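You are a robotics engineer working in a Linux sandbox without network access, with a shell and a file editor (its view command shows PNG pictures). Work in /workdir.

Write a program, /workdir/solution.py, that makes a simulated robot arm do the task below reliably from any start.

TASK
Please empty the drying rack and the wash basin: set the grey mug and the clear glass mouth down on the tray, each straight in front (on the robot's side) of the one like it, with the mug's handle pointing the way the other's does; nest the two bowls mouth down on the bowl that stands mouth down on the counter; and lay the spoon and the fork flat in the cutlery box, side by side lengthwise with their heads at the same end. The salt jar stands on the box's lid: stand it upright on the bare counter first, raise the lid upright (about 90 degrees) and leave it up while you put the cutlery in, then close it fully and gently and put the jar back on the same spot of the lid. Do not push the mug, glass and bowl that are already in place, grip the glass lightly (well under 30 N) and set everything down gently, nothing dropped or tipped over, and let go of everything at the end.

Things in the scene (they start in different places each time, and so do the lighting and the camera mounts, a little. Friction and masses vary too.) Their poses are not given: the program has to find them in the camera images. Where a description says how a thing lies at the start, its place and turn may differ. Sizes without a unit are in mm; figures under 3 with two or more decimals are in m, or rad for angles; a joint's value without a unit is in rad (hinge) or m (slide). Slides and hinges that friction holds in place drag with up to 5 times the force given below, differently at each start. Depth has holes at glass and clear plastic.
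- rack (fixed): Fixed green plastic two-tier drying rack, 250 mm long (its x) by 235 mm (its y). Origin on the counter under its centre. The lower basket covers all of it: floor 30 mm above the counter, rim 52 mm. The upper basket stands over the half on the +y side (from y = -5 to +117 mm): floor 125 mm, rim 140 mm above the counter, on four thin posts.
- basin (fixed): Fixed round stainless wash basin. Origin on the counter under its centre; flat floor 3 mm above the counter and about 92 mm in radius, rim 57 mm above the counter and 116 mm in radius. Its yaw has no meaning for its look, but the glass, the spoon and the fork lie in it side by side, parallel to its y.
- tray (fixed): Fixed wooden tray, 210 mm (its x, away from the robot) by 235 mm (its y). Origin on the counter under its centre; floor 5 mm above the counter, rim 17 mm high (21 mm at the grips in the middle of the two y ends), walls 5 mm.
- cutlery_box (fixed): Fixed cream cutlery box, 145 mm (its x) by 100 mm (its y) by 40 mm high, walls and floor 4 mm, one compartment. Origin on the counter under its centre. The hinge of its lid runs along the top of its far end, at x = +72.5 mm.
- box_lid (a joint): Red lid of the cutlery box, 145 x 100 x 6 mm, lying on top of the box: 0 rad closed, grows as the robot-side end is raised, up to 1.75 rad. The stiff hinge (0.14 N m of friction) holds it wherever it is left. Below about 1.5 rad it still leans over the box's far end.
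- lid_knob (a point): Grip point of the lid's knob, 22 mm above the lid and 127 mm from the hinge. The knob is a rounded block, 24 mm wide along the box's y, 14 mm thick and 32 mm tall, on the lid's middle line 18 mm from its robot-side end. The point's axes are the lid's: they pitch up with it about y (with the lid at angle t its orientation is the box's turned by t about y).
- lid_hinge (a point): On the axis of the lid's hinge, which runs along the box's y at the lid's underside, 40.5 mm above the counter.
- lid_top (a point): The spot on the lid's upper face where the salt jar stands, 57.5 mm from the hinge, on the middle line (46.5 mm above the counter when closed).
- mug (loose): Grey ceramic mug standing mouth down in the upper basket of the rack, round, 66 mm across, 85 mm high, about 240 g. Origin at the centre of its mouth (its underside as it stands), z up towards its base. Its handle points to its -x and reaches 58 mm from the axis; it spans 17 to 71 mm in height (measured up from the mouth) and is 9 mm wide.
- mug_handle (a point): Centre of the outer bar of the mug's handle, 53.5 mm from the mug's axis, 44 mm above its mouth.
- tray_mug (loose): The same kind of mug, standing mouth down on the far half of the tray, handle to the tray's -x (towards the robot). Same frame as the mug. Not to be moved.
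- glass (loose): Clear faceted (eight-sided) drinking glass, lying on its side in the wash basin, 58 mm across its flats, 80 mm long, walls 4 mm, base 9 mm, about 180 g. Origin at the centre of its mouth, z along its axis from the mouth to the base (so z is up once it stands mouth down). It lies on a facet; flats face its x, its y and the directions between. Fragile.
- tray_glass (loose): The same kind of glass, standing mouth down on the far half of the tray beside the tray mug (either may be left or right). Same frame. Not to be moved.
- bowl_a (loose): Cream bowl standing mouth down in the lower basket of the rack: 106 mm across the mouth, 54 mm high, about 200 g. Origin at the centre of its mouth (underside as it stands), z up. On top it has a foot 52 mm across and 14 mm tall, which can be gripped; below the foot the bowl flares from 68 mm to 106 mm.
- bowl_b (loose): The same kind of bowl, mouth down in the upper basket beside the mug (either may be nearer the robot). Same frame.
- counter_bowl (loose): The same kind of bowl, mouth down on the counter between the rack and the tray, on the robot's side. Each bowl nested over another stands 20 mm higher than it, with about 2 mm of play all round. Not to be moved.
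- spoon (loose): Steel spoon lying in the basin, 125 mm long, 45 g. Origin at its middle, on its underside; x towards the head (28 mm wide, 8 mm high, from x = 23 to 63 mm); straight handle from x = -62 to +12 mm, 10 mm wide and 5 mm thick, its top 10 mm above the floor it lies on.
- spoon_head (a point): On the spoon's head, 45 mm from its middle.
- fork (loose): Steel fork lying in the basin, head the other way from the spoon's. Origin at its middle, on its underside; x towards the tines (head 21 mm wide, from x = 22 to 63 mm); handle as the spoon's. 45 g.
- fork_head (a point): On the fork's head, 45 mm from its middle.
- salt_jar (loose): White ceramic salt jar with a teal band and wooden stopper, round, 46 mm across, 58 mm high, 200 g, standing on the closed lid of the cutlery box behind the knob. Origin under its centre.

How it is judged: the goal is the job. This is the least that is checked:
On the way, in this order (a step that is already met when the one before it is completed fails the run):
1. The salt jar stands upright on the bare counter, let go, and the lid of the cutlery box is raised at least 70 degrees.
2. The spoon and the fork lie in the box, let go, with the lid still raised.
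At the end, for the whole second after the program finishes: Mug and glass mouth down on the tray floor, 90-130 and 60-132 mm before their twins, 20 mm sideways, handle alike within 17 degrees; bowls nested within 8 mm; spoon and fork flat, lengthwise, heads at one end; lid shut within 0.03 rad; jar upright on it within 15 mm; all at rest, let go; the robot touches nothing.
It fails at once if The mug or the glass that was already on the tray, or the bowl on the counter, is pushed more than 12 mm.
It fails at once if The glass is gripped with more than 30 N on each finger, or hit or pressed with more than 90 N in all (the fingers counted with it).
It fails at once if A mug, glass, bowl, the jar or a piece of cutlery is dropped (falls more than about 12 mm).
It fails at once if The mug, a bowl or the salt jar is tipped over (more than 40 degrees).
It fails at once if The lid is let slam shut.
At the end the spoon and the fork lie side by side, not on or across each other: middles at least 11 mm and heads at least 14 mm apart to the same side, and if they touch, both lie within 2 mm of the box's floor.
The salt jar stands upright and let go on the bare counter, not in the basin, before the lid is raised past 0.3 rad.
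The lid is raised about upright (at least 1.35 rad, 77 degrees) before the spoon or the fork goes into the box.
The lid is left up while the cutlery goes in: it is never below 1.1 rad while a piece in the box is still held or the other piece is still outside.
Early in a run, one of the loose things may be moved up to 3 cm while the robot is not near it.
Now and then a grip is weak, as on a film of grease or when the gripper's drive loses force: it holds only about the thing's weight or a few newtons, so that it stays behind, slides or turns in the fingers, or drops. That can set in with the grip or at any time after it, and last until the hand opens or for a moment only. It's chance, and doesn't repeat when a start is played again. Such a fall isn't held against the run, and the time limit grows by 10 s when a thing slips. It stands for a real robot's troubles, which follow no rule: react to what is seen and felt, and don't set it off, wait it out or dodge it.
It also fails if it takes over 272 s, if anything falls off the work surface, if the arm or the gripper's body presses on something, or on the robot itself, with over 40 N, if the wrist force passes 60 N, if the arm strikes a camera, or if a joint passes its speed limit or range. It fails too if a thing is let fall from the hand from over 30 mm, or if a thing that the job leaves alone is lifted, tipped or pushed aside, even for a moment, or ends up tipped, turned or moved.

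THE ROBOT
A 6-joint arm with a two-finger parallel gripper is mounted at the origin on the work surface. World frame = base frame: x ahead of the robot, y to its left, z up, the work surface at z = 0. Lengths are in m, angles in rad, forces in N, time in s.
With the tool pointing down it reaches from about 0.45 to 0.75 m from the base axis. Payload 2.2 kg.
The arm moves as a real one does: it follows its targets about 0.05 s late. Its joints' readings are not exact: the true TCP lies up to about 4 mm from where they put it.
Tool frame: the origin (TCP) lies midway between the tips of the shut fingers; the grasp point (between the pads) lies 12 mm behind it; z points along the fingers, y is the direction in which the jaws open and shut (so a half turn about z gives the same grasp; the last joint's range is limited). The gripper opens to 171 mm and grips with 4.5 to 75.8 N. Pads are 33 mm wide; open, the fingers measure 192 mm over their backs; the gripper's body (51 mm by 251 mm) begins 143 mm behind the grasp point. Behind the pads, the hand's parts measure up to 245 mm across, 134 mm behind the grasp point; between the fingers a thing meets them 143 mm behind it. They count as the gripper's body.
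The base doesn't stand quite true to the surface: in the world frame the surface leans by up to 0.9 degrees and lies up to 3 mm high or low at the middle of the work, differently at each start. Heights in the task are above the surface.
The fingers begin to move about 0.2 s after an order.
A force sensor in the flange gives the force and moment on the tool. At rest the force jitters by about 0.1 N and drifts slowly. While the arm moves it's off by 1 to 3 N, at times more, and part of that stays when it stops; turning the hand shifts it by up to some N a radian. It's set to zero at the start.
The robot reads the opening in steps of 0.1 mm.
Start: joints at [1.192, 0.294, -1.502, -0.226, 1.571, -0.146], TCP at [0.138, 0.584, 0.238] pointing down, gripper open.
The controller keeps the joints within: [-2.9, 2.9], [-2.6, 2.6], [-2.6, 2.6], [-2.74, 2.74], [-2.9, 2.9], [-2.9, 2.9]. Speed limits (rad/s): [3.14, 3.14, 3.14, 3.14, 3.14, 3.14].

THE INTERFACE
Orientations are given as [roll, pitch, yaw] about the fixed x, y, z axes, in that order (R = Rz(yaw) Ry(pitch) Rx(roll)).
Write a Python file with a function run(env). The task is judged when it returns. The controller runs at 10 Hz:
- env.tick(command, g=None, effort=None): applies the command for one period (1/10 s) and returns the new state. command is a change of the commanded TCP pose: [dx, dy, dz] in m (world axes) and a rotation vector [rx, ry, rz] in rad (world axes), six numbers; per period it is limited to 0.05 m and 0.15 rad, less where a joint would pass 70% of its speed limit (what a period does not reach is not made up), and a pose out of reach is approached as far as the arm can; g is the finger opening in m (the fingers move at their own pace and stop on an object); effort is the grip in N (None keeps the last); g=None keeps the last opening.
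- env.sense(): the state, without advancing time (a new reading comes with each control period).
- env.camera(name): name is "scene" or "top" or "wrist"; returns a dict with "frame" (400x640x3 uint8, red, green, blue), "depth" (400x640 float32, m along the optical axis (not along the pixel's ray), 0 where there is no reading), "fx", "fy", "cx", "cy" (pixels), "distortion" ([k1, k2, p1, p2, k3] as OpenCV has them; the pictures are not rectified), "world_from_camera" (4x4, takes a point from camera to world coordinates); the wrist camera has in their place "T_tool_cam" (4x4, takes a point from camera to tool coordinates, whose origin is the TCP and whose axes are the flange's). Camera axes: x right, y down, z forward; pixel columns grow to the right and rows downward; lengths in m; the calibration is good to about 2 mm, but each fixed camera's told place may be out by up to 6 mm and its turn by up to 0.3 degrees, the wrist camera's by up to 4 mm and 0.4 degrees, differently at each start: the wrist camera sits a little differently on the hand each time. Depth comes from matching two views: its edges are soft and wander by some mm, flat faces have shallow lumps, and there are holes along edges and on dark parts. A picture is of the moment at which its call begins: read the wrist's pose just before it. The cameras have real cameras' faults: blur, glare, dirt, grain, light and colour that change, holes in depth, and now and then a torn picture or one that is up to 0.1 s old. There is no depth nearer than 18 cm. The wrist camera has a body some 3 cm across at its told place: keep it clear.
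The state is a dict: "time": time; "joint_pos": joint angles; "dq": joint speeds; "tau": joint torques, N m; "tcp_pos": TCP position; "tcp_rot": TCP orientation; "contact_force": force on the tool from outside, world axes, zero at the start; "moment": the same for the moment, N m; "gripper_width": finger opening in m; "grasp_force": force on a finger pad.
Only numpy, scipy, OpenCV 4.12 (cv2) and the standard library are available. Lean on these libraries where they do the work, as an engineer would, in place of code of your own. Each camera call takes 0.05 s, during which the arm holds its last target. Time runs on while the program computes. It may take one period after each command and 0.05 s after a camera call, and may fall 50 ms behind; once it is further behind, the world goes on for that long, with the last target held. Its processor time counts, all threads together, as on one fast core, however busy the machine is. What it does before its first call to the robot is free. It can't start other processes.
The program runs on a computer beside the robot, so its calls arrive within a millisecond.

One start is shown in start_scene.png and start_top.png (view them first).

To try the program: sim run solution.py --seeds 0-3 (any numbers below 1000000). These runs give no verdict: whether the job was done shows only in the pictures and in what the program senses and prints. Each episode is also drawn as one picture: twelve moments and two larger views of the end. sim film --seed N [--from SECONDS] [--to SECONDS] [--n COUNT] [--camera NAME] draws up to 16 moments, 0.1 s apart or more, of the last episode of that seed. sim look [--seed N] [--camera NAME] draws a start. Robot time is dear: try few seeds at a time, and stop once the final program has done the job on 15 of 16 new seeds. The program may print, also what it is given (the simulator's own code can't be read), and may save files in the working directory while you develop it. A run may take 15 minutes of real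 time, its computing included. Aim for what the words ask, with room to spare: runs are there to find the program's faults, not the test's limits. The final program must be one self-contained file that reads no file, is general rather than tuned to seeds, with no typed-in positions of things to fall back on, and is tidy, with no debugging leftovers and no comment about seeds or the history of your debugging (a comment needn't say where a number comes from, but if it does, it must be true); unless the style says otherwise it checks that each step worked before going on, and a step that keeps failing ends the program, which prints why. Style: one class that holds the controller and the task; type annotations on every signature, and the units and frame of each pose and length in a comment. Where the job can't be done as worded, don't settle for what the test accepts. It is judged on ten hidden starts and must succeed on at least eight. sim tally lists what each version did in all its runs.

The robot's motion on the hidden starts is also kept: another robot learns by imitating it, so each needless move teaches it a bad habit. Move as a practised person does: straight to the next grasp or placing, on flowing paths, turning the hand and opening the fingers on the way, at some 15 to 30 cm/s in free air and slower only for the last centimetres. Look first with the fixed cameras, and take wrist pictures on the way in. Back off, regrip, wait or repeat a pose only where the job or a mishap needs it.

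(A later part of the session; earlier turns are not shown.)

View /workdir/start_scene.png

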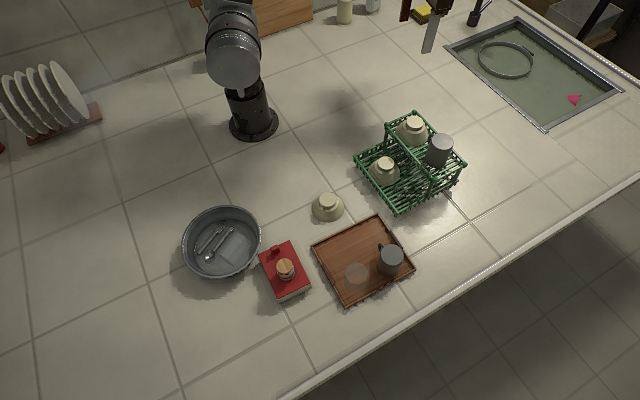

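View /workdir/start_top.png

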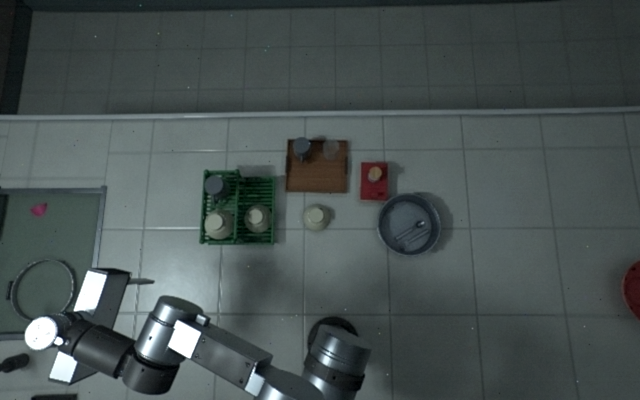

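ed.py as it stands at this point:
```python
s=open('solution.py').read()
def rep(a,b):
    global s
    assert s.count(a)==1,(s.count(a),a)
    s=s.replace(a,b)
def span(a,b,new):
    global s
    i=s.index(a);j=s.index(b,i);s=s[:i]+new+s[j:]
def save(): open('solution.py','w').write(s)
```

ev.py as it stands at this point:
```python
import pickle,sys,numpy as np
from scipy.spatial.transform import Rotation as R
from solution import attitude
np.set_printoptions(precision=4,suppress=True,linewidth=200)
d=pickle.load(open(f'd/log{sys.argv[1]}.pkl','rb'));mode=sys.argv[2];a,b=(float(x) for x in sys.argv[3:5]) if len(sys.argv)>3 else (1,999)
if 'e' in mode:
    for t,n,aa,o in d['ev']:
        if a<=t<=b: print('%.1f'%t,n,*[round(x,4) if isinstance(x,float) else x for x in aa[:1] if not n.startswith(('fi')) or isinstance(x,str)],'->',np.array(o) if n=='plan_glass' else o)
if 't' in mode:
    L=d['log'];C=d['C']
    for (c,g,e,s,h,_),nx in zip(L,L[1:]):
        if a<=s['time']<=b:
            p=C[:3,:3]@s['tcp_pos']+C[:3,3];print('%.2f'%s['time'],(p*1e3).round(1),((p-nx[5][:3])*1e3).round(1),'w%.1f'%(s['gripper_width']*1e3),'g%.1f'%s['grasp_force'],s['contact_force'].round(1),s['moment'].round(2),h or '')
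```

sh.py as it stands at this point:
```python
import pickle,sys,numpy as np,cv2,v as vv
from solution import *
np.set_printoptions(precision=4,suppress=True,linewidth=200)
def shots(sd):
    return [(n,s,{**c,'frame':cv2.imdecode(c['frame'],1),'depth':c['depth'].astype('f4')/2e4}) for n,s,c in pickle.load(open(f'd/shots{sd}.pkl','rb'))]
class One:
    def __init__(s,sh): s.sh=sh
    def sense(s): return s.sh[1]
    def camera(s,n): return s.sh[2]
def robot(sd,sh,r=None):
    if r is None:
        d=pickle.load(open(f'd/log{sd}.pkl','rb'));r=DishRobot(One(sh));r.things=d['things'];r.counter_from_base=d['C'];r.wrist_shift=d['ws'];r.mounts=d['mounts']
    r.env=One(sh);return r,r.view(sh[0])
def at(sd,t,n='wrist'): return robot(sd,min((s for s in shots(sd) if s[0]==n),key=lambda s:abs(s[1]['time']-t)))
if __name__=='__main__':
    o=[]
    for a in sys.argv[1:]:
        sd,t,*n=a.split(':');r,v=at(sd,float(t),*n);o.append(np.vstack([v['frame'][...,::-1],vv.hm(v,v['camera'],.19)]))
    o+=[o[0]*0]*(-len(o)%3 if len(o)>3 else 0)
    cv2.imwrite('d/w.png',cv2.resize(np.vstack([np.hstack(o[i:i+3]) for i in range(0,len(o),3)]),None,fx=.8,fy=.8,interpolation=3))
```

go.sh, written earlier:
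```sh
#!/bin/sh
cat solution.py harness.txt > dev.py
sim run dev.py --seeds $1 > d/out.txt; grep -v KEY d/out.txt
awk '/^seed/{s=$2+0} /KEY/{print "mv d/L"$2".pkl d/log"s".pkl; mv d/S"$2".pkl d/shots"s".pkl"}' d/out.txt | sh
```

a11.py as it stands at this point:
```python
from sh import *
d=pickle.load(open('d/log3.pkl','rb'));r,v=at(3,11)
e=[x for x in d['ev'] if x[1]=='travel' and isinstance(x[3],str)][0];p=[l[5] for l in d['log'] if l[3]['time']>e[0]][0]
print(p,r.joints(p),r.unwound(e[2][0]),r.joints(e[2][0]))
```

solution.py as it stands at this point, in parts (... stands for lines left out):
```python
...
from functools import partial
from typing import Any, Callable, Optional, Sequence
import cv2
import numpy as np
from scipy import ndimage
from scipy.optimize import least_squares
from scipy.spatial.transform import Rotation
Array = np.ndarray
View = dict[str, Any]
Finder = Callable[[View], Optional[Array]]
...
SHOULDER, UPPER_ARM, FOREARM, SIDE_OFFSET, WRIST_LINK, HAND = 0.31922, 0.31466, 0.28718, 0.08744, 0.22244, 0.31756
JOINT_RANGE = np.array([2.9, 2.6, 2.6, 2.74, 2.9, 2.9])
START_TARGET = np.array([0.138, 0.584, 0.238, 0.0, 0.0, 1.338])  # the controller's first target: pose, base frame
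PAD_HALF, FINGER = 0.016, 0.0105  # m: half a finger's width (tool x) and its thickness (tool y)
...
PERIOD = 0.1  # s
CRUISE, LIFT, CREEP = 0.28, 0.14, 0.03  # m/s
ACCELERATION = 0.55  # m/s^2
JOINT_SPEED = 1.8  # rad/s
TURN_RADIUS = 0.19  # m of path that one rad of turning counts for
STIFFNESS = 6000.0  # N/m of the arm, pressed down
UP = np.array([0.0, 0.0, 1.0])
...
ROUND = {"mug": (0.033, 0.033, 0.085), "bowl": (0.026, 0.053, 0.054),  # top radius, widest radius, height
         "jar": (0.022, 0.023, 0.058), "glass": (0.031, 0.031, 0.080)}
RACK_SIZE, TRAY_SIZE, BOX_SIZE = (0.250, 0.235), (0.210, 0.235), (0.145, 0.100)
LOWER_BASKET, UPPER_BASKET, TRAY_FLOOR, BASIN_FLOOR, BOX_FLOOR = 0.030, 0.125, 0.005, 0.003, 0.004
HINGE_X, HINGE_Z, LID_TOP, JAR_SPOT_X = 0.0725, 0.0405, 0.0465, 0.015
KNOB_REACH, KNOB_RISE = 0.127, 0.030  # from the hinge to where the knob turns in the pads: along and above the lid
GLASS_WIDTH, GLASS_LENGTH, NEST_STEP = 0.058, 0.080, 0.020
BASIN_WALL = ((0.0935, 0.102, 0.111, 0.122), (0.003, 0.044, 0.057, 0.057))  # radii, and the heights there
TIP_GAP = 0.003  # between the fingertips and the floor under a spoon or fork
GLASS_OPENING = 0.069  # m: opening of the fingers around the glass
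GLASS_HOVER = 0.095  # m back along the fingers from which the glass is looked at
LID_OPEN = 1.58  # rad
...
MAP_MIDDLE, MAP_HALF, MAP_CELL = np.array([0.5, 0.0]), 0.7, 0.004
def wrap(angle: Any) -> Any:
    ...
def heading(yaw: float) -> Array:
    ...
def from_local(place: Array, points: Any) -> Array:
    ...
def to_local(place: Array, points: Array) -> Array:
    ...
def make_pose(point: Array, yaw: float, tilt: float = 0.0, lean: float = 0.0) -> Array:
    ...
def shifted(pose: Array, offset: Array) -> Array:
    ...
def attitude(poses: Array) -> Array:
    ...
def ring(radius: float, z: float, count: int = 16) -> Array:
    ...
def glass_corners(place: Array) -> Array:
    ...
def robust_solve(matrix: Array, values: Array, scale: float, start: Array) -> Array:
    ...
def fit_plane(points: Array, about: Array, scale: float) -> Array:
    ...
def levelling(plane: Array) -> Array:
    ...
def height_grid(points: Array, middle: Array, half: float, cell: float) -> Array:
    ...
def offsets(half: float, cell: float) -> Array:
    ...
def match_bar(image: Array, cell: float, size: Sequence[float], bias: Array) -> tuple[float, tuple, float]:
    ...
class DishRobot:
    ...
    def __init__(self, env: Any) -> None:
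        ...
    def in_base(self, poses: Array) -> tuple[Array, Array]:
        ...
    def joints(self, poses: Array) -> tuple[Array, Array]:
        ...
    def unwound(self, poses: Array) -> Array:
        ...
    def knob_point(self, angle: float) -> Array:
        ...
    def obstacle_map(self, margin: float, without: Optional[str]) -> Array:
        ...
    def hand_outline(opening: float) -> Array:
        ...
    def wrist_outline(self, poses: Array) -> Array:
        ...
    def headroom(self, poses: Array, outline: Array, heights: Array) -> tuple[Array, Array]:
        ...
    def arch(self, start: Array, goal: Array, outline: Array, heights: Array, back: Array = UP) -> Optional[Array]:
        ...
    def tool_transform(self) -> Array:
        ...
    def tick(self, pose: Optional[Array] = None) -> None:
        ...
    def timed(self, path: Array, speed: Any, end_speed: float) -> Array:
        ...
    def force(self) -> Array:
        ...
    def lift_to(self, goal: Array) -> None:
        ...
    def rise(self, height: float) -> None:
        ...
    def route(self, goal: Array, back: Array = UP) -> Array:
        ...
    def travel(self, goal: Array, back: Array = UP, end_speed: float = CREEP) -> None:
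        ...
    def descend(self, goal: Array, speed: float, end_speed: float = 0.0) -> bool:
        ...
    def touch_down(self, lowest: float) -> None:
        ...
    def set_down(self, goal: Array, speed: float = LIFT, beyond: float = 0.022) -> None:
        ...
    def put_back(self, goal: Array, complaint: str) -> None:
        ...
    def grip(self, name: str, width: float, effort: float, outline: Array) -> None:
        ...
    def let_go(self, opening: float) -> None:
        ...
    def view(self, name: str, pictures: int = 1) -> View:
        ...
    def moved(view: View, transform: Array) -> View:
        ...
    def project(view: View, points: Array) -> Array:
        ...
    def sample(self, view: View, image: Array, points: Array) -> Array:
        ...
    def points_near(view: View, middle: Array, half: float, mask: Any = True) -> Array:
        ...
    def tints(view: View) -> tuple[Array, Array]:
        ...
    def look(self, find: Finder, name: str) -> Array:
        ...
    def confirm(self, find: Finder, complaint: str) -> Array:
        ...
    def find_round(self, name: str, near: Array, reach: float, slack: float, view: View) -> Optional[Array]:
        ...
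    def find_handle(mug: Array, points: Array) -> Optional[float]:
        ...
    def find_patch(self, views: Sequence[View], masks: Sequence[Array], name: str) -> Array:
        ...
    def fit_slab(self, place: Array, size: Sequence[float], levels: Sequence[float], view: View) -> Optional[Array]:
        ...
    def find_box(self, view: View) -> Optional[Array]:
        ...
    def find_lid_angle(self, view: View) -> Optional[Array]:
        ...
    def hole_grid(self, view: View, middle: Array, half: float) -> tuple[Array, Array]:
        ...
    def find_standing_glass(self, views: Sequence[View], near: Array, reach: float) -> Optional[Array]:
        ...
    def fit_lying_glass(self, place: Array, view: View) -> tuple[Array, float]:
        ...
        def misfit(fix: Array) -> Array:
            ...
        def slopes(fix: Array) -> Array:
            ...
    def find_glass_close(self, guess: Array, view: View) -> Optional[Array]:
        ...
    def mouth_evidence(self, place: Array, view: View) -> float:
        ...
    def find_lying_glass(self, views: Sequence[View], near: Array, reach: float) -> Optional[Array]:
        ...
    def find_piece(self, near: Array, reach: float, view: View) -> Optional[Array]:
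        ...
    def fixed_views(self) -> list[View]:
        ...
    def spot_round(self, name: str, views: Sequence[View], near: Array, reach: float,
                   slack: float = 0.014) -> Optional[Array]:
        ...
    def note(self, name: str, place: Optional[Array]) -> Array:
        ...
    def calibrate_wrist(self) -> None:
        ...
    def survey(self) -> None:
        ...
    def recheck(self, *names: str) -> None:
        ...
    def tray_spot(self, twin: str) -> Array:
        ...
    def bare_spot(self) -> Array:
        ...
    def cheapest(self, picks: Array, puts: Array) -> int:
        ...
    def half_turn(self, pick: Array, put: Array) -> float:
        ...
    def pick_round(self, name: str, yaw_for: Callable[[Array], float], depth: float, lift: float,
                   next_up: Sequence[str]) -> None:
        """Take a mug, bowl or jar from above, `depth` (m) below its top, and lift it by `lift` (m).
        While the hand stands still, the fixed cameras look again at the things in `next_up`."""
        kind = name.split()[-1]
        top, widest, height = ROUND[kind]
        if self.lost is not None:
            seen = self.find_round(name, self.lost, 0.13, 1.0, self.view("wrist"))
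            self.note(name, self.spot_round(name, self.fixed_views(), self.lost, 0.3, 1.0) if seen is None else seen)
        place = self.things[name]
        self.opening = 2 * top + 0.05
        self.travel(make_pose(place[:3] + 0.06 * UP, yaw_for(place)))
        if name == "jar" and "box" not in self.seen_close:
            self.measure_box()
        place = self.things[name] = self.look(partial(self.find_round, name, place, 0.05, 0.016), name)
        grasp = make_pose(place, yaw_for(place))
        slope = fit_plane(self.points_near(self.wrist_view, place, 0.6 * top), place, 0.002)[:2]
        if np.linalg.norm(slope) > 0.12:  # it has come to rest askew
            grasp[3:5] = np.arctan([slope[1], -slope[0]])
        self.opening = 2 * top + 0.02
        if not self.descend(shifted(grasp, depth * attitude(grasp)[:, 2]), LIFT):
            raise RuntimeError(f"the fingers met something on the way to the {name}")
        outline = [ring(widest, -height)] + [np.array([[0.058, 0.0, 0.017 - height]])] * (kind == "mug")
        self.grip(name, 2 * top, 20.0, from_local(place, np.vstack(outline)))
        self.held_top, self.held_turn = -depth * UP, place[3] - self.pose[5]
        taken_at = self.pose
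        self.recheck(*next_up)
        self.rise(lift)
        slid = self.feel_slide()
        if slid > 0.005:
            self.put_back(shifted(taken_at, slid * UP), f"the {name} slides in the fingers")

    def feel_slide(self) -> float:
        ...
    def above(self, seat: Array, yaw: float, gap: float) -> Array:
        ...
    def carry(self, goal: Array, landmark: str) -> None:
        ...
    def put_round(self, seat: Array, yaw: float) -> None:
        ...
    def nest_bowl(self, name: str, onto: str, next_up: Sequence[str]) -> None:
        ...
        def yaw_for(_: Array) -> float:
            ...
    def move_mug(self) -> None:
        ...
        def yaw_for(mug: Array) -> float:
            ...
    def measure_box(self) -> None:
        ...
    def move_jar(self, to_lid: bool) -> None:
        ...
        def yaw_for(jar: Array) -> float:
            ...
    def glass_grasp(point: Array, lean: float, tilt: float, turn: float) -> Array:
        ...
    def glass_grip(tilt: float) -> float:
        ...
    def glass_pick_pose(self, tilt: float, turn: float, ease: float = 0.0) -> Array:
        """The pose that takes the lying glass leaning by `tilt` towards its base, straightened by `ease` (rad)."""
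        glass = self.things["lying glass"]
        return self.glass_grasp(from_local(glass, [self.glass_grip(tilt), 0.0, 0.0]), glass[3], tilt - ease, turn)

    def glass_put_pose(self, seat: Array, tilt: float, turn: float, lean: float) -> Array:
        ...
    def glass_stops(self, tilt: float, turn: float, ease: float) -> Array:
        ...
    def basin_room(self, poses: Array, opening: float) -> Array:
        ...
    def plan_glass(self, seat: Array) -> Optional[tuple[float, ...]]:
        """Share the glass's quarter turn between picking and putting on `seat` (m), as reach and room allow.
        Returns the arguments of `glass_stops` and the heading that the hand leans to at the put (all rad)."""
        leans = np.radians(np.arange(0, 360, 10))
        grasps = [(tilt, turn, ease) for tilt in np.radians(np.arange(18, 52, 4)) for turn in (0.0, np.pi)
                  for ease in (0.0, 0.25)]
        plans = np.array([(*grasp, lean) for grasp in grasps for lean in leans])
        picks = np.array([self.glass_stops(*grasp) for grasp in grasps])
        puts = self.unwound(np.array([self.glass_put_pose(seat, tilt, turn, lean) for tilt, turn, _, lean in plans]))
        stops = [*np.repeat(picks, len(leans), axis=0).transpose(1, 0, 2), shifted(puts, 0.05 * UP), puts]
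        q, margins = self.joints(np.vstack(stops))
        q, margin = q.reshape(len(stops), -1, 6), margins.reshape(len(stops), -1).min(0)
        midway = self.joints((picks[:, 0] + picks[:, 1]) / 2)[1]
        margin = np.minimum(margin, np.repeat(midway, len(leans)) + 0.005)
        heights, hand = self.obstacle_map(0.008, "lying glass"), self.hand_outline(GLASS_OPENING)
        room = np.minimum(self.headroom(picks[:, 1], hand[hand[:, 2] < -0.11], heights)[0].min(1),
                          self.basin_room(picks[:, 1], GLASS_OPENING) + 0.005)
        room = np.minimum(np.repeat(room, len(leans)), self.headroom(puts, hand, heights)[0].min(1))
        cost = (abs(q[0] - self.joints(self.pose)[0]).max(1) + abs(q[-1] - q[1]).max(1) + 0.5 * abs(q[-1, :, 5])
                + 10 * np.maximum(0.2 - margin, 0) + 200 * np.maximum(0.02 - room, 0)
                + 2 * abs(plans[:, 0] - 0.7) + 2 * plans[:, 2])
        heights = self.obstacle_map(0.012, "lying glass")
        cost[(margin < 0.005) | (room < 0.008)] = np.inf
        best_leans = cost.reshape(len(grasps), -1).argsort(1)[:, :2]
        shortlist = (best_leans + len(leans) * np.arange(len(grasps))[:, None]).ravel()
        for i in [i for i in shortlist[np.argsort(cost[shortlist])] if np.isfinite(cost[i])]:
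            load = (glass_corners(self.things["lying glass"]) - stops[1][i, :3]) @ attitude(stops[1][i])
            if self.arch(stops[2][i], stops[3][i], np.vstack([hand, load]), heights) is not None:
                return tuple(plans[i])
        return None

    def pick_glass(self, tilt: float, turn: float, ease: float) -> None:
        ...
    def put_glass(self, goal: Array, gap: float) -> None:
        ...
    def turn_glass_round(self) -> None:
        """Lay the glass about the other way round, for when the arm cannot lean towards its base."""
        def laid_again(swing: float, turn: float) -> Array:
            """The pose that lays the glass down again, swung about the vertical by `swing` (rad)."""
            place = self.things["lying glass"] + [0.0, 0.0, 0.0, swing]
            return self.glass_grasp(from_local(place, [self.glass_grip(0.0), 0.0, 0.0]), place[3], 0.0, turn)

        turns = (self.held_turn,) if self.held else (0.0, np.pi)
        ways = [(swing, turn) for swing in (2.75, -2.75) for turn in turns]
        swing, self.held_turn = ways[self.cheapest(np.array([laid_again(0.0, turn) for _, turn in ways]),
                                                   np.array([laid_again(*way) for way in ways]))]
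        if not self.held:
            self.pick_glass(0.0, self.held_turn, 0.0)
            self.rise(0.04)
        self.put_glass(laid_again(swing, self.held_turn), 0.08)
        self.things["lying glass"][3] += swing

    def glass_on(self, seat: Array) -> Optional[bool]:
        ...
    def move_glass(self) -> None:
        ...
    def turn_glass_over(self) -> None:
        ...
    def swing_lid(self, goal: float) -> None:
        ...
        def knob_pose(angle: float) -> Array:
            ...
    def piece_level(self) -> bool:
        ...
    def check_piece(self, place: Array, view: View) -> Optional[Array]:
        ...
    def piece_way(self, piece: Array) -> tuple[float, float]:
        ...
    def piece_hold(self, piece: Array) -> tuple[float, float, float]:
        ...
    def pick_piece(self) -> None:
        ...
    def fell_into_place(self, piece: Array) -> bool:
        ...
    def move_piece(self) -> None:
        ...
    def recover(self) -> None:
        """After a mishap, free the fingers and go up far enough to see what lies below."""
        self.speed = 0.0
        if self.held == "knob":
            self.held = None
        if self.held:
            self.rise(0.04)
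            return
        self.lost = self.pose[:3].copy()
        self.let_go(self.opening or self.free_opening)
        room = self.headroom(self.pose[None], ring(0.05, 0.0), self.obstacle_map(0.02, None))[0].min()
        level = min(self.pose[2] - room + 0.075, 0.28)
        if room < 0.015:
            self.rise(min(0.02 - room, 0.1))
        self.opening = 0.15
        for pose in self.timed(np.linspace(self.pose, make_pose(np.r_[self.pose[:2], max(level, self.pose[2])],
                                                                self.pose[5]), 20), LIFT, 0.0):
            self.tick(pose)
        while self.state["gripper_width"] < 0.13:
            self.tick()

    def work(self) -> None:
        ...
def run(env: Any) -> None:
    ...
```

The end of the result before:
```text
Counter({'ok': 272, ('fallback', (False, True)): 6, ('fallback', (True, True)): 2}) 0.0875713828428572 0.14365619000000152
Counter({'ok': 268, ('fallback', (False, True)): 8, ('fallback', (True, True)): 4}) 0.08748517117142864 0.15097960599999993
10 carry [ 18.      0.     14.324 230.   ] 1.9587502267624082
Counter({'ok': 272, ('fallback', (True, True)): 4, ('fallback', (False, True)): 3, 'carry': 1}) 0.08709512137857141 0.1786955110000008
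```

```bash
cd /workdir; python3 - <<'E'
from ed import *
rep('''        turns = (self.held_turn,) if self.held else (0.0, np.pi)
        ways = [(swing, turn) for swing in (2.75, -2.75) for turn in turns]
''','''        glass, ways = self.things["lying glass"], []
        for swing in (2.75, -2.75):
            self.things["lying glass"] = glass + [0.0, 0.0, 0.0, swing]
            if self.plan_glass(self.tray_spot("tray glass")):
                ways += [(swing, turn) for turn in ((self.held_turn,) if self.held else (0.0, np.pi))]
        self.things["lying glass"] = glass
        if not ways:
            raise RuntimeError("the arm cannot turn the glass over, whichever way it lies")
''')
save()
E
sed -i "s/'jar':9/'jar':6/" h.inj; cp h.inj harness.txt; ./go.sh 3-5 | grep -v drawn; cp h.bak harness.txt; python3 rp.py 3 4 5
```

View /workdir/d/w.png

```text
seed 3: ran (97.43 s, 0.58 s of it while the program computed)
  peaks (forces smoothed over 0.04 s; joint_speed as a share of its limit): {'wrist_N': 41.97, 'joint_speed': 0.5}
  printed:
    INJECT lying glass [ 0.4136 -0.3281  0.0913]
    14.8 s, move the glass: the lying glass slipped out of the fingers
    INJECT piece [ 0.5145 -0.2004  0.1176]
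    47.0 s, lay the first piece: the piece slipped out of the fingers
    INJECT mug [0.5918 0.3214 0.2187]
    84.0 s, move the mug: the mug slipped out of the fingers
    88.0 s, move the mug: the wrist camera does not find the mug
    88.8 s, move the mug: the fixed cameras do not find the mug
    91.5 s, move the mug: the wrist camera does not find the mug
    96.0 s, move the mug: the wrist camera does not find the mug
    Stopped: could not move the mug.
seed 4: ran (20.09 s, 0.14 s of it while the program computed)
  peaks (forces smoothed over 0.04 s; joint_speed as a share of its limit): {'wrist_N': 7.67, 'joint_speed': 0.34}
  printed:
    INJECT jar [ 0.5718 -0.2065  0.1186]
    8.1 s, take the jar off: the jar slipped out of the fingers
    11.8 s, take the jar off: the wrist camera does not find the jar
    12.8 s, take the jar off: the fixed cameras do not find the jar
    15.6 s, take the jar off: the wrist camera does not find the jar
    18.8 s, take the jar off: the wrist camera does not find the jar
    Stopped: could not take the jar off.
seed 5: ran (126.25 s, 0.6 s of it while the program computed)
  peaks (forces smoothed over 0.04 s; joint_speed as a share of its limit): {'wrist_N': 18.29, 'joint_speed': 0.58}
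  printed:
    INJECT lying glass [ 0.5115 -0.2262  0.1398]
    15.7 s, move the glass: the lying glass slipped out of the fingers
    22.5 s, move the glass: the lying glass slipped out of the fingers
    INJECT piece [ 0.5031 -0.272   0.1205]
    44.5 s, lay the first piece: the piece slipped out of the fingers
    57.1 s, lay the second piece: the piece slipped out of the fingers
    INJECT mug [0.532  0.226  0.1844]
    88.1 s, move the mug: the mug slipped out of the fingers
    INJECT lower bowl [0.475  0.2397 0.1552]
    109.4 s, nest the lower bowl: the lower bowl slipped out of the fingers
    113.8 s, nest the lower bowl: the wrist camera does not find the lower bowl
    117.6 s, nest the lower bowl: the wrist camera does not find the lower bowl
    121.0 s, nest the lower bowl: the wrist camera does not find the lower bowl
    124.8 s, nest the lower bowl: the wrist camera does not find the lower bowl
    Stopped: could not nest the lower bowl.
3 run
3 touch j-1 g-3 g-4 j-1 | early [] lid [1.57, -0.003] none [(82, 'round'), (85, 'round'), (87, 'round'), (87, 'round'), (87, 'round'), (88, 'round'), (88, 'round'), (88, 'round'), (89, 'round'), (89, 'round'), (89, 'round'), (89, 'round'), (89, 'round'), (91, 'round'), (91, 'round'), (91, 'round'), (91, 'round'), (91, 'round'), (91, 'round'), (93, 'round'), (95, 'round'), (95, 'round'), (95, 'round'), (96, 'round'), (96, 'round'), (96, 'round')] F [(25.6, 'lying glass', 10), (38.5, None, 13), (39.8, 'knob', 11), (68.1, 'knob', 18), (91.6, None, 41)]
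    mug [-126   -6  -16] 0.62 bowls [ 60 245 126] [164 126  29] jar [ 0. -1.]
4 touch | early [] lid [] none [(9, 'round'), (10, 'round'), (11, 'round'), (11, 'round'), (11, 'round'), (11, 'round'), (12, 'round'), (12, 'round'), (13, 'round'), (13, 'round'), (13, 'round'), (13, 'round'), (15, 'round'), (15, 'round'), (15, 'round'), (15, 'round'), (15, 'round'), (15, 'round'), (16, 'round'), (18, 'round'), (18, 'round'), (18, 'round'), (18, 'round'), (18, 'round'), (19, 'round')] F []
5 touch j-0 g-2 j+0 m-1 b-0 | early [] lid [1.57, -0.0] none [(86, 'round'), (100, 'round'), (111, 'round'), (113, 'round'), (113, 'round'), (113, 'round'), (113, 'round'), (113, 'round'), (114, 'round'), (115, 'round'), (117, 'round'), (117, 'round'), (117, 'round'), (117, 'round'), (117, 'round'), (117, 'round'), (118, 'round'), (120, 'round'), (120, 'round'), (120, 'round'), (121, 'round'), (121, 'round'), (121, 'round'), (122, 'round'), (124, 'round'), (124, 'round'), (124, 'round'), (124, 'round'), (125, 'round'), (125, 'round')] F [(15.8, 'lying glass', 11), (22.8, None, 9), (36.2, None, 11), (37.3, 'knob', 12), (70.1, 'knob', 14)]
    mug [-108    0    0] 0.00 bowls [-2  1 20] [176  64  32] jar [ 0. -1.]
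```

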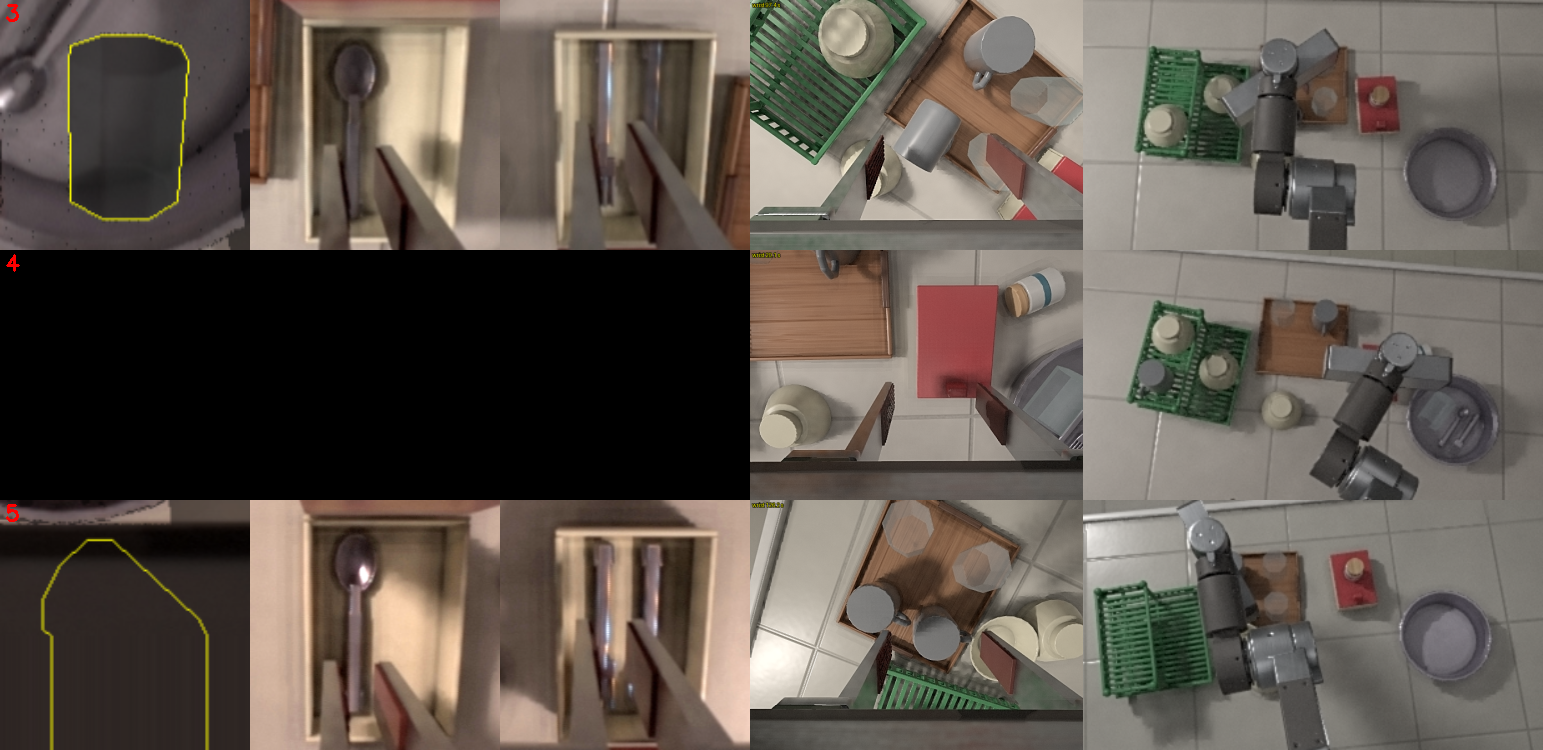

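```bash
cd /workdir; python3 - <<'E'
from ed import *
span("        room = self.headroom(self.pose[None], ring","        self.opening = 0.15",'''        nearby = np.linalg.norm(offsets(MAP_HALF, MAP_CELL)[..., :2] + MAP_MIDDLE - self.pose[:2], axis=2) < 0.1
        tallest = float(self.obstacle_map(0.0, None)[nearby].max())
        level = np.clip(tallest + 0.07, 0.13, 0.28)
        if self.pose[2] < tallest + 0.01:
            self.rise(tallest + 0.015 - self.pose[2])
''')
span('''            seen = self.find_round(name, self.lost''','''        place = self.things[name]
''','''            near = np.array([*self.lost[:2], height + 0.075])
            seen = self.find_round(name, near, 0.13, 0.085, self.view("wrist"))
            self.note(name, self.spot_round(name, self.fixed_views(), near, 0.25, 0.085) if seen is None else seen)
''')
save()
E
python3 ev.py 3 e 9 30 | grep plan; cat > a11.py <<'E'
from sh import *
import solution
exec(open('a10.py').read().split('for f in')[0])
d=pickle.load(open('d/log3.pkl','rb'));r=DishRobot(Seq(shots(3)[:9]));r.survey();sh=(d['things']['box']-r.things['box'])[:3]
for p in r.things.values(): p[:3]+=sh
r.things['jar']=np.array([.6,-.297,.055,0]);r.pose=make_pose(np.array([.6,-.297,.07]),0);print(r.things['lying glass'],to_local(r.things['lying glass'],r.things['basin'][:3]))
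a=r.arch
def f(*x):
    o=a(*x);print('arch',x[0],x[1],o is not None,r.joints(np.array(x[:2]))[1]);return o
r.arch=f;seat=r.tray_spot('tray glass');print(r.plan_glass(seat))
H=r.obstacle_map(.008,'lying glass');hand=r.hand_outline(.069)
for t in range(26,46,4):
    t_=np.radians(t);S=r.glass_stops(t_,0,0);P=np.array([r.glass_put_pose(seat,t_,0,l) for l in np.radians(np.arange(0,360,10))]);ro=r.headroom(P,hand,H)[0].min(1);m=r.joints(P)[1]
    print(t,r.joints(S)[1],r.basin_room(S[1:2],.069),[(i*10,int(ro[i]*1e3)) for i in range(36) if m[i]>0 and ro[i]>0])
E
python3 a11.py
```

```text
9.9 plan_glass [ 0.5571 -0.0362  0.0027] -> None
9.9 plan_glass [ 0.5571 -0.0362  0.0027] -> None
9.9 plan_glass [ 0.5571 -0.0362  0.0027] -> [0.4538 3.1416 0.25   4.1888]
16.4 plan_glass [ 0.5571 -0.0362  0.0027] -> None
16.4 plan_glass [ 0.5571 -0.0362  0.0027] -> [0.5236 3.1416 0.25   4.0143]
16.4 plan_glass [ 0.5571 -0.0362  0.0027] -> [0.4538 0.     0.25   2.0944]
26.4 plan_glass [ 0.5571 -0.0362  0.0027] -> [0.4538 0.     0.25   2.0944]
[ 0.4079 -0.3238  0.0297  5.5839] [-0.0033 -0.0455 -0.032 ]
arch [ 0.4102 -0.3257  0.0656  0.3819  0.4542 -0.6992] [ 0.5577 -0.0404  0.0956 -0.9184 -0.3343 -1.2217] True [0.3152 0.2638]
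(np.float64(0.5934119456780721), np.float64(0.0), np.float64(0.0), np.float64(1.9198621771937625))
26 [0.3124 0.4537 0.4355] [0.0024] [(60, 1), (70, 1), (120, 16), (210, 12), (220, 12), (230, 12), (240, 12), (250, 12), (260, 12), (270, 12), (280, 12), (290, 12)]
30 [0.3158 0.3979 0.3784] [0.0041] [(60, 8), (70, 8), (100, 15), (110, 15), (120, 15), (130, 10), (210, 15), (220, 15), (230, 15), (240, 15), (250, 15), (260, 15), (270, 15), (280, 15), (290, 15)]
34 [0.3192 0.3365 0.3152] [0.0055] [(60, 14), (70, 14), (80, 14), (90, 14), (100, 14), (110, 14), (120, 14), (130, 14), (210, 14), (220, 14), (230, 14), (240, 14), (250, 14), (260, 14), (270, 14), (280, 14), (290, 14), (300, 14)]
38 [0.3225 0.2668 0.2428] [0.0038] [(60, 13), (70, 13), (80, 13), (90, 13), (100, 13), (110, 13), (120, 13), (130, 13), (140, 13), (210, 13), (220, 13), (230, 13), (240, 13), (250, 13), (260, 13), (270, 13), (280, 13), (290, 13), (300, 13)]
42 [0.3259 0.1831 0.1537] [0.0023] [(60, 12), (70, 12), (80, 12), (90, 12), (100, 12), (110, 12), (120, 12), (130, 12), (140, 12), (210, 12), (220, 12), (230, 12), (240, 12), (250, 12), (260, 12), (270, 12), (280, 12), (290, 12), (300, 12)]
```

```bash
cd /workdir; python3 - <<'E'
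from ed import *
rep('''        return self.glass_grasp(from_local(glass, [self.glass_grip(tilt), 0.0, 0.0]), glass[3], tilt - ease, turn)''','''        inwards = to_local(glass, self.things["basin"][:3])[1]
        aside = np.clip(inwards - np.clip(inwards, -0.041, 0.041), -0.002, 0.002)  # keeps off the basin's wall
        return self.glass_grasp(from_local(glass, [self.glass_grip(tilt), aside, 0.0]), glass[3], tilt - ease, turn)''')
rep("GLASS_OPENING) + 0.005)","GLASS_OPENING) + 0.007)")
save()
E
OMP_NUM_THREADS=1 python3 a5.py 1; rm d/shots*; time ./go.sh 100-107 | grep -v -e drawn -e printed; python3 rp.py 100 101 102 103 104 105 106 107
```

View /workdir/d/w.png

```text
Counter({'ok': 272, ('fallback', (True, True)): 6, ('fallback', (False, True)): 2}) 0.08970674941428596 0.17365817800000016
seed 100: ran (81.04 s, 0.24 s of it while the program computed)
  peaks (forces smoothed over 0.04 s; joint_speed as a share of its limit): {'wrist_N': 15.91, 'joint_speed': 0.57}
    Done after 79.7 s.
seed 101: ran (80.44 s, 0.24 s of it while the program computed)
  peaks (forces smoothed over 0.04 s; joint_speed as a share of its limit): {'wrist_N': 20.75, 'joint_speed': 0.57}
    Done after 79.0 s.
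seed 102: ran (82.48 s, 0.18 s of it while the program computed)
  peaks (forces smoothed over 0.04 s; joint_speed as a share of its limit): {'wrist_N': 19.41, 'joint_speed': 0.54}
    Done after 81.2 s.
seed 103: ran (83.2 s, 0.2 s of it while the program computed)
  peaks (forces smoothed over 0.04 s; joint_speed as a share of its limit): {'wrist_N': 19.45, 'joint_speed': 0.53}
    Done after 81.8 s.
seed 104: ran (81.79 s, 0.29 s of it while the program computed)
  peaks (forces smoothed over 0.04 s; joint_speed as a share of its limit): {'wrist_N': 19.53, 'joint_speed': 0.58}
    Done after 80.4 s.
seed 105: ran (93.24 s, 0.24 s of it while the program computed)
  peaks (forces smoothed over 0.04 s; joint_speed as a share of its limit): {'wrist_N': 18.97, 'joint_speed': 0.5}
    61.7 s, move the mug: the mug slides in the fingers
    75.3 s, nest the upper bowl: the upper bowl slipped out of the fingers
    Done after 91.9 s.
seed 106: ran (92.2 s, 0.3 s of it while the program computed)
  peaks (forces smoothed over 0.04 s; joint_speed as a share of its limit): {'wrist_N': 23.19, 'joint_speed': 0.47}
    8.0 s, take the jar off: the jar slides in the fingers
    65.7 s, move the mug: the mug slides in the fingers
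    Done after 90.8 s.
seed 107: ran (82.43 s, 0.17 s of it while the program computed)
  peaks (forces smoothed over 0.04 s; joint_speed as a share of its limit): {'wrist_N': 26.04, 'joint_speed': 0.46}
    Done after 81.1 s.
8 run
100 touch j-0 g+1 j+0 m-1 b-1 b-1 | early [] lid [1.579, 0.002] none [(50, 'round'), (58, 'round'), (58, 'round')] F [(21.6, None, 11), (23.1, 'knob', 10), (30.9, 'piece', 9), (43.6, 'knob', 14)]
    mug [-108    0    0] 0.01 bowls [-2  1 20] [-3  2 39] jar [ 0. -0.]
101 touch j-0 g-6 j+0 m+0 b-1 b+0 | early [] lid [1.598, -0.004] none [(50, 'round'), (58, 'round'), (67, 'round')] F [(21.8, None, 9), (44.0, 'knob', 12), (46.1, 'knob', 13)]
    mug [-107    0    0] -0.01 bowls [-1  1 20] [-2  2 39] jar [ 0. -0.]
102 touch j-0 g-5 j-1 m-1 b-1 b-1 | early [] lid [1.553, -0.011] none [(69, 'round')] F [(23.0, None, 12), (24.3, 'knob', 12), (44.8, 'knob', 16)]
    mug [-108   -1    0] -0.01 bowls [-2  1 20] [-4  1 39] jar [ 0. -0.]
103 touch j-0 g-5 j+0 m+0 b-1 b-1 | early [] lid [1.553, -0.003] none [(69, 'round')] F [(22.2, None, 13), (23.9, 'knob', 11), (45.0, 'knob', 17)]
    mug [-107    0    0] -0.01 bowls [-2  1 20] [-3  2 39] jar [ 0. -0.]
104 touch j-1 g-5 j-1 m+0 b-1 b-1 | early [] lid [1.556, -0.004] none [(59, 'round')] F [(21.6, None, 13), (23.2, 'knob', 12), (44.7, 'knob', 18)]
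    mug [-109   -1   -1] -0.01 bowls [-2  1 20] [-3  2 39] jar [ 0. -1.]
105 touch j+1 g-4 j+0 m-20 m-1 b-1 b+0 | early [] lid [None, 1.574, 0.0] none [(60, 'round'), (60, 'round'), (66, 'round'), (66, 'round')] F [(22.2, None, 10), (23.5, 'knob', 11), (45.2, 'knob', 17), (47.5, 'knob', 9)]
    mug [-109    0    0] 0.00 bowls [-1  1 20] [-2  1 39] jar [ 0. -1.]
106 touch j-16 j-0 g-3 j-1 m-22 m-1 b-1 b-1 | early [] lid [1.568, -0.007] none [(64, 'round'), (70, 'round')] F [(7.6, 'jar', 11), (26.2, None, 12), (27.7, 'knob', 11), (49.6, 'knob', 14), (52.0, 'knob', 14)]
    mug [-108    0    0] -0.03 bowls [-2  1 19] [-2  2 39] jar [ 0. -1.]
107 touch j-1 g-3 j-1 m-1 b-1 b-1 | early [] lid [1.601, -0.008] none [(60, 'round')] F [(22.8, 'knob', 10), (23.9, 'knob', 10), (45.0, 'knob', 13), (47.3, 'knob', 17)]
    mug [-109    0   -1] -0.00 bowls [-2  2 19] [-2  3 39] jar [ 0. -0.]

real	7m27.811s
user	0m0.092s
sys	0m0.044s
```

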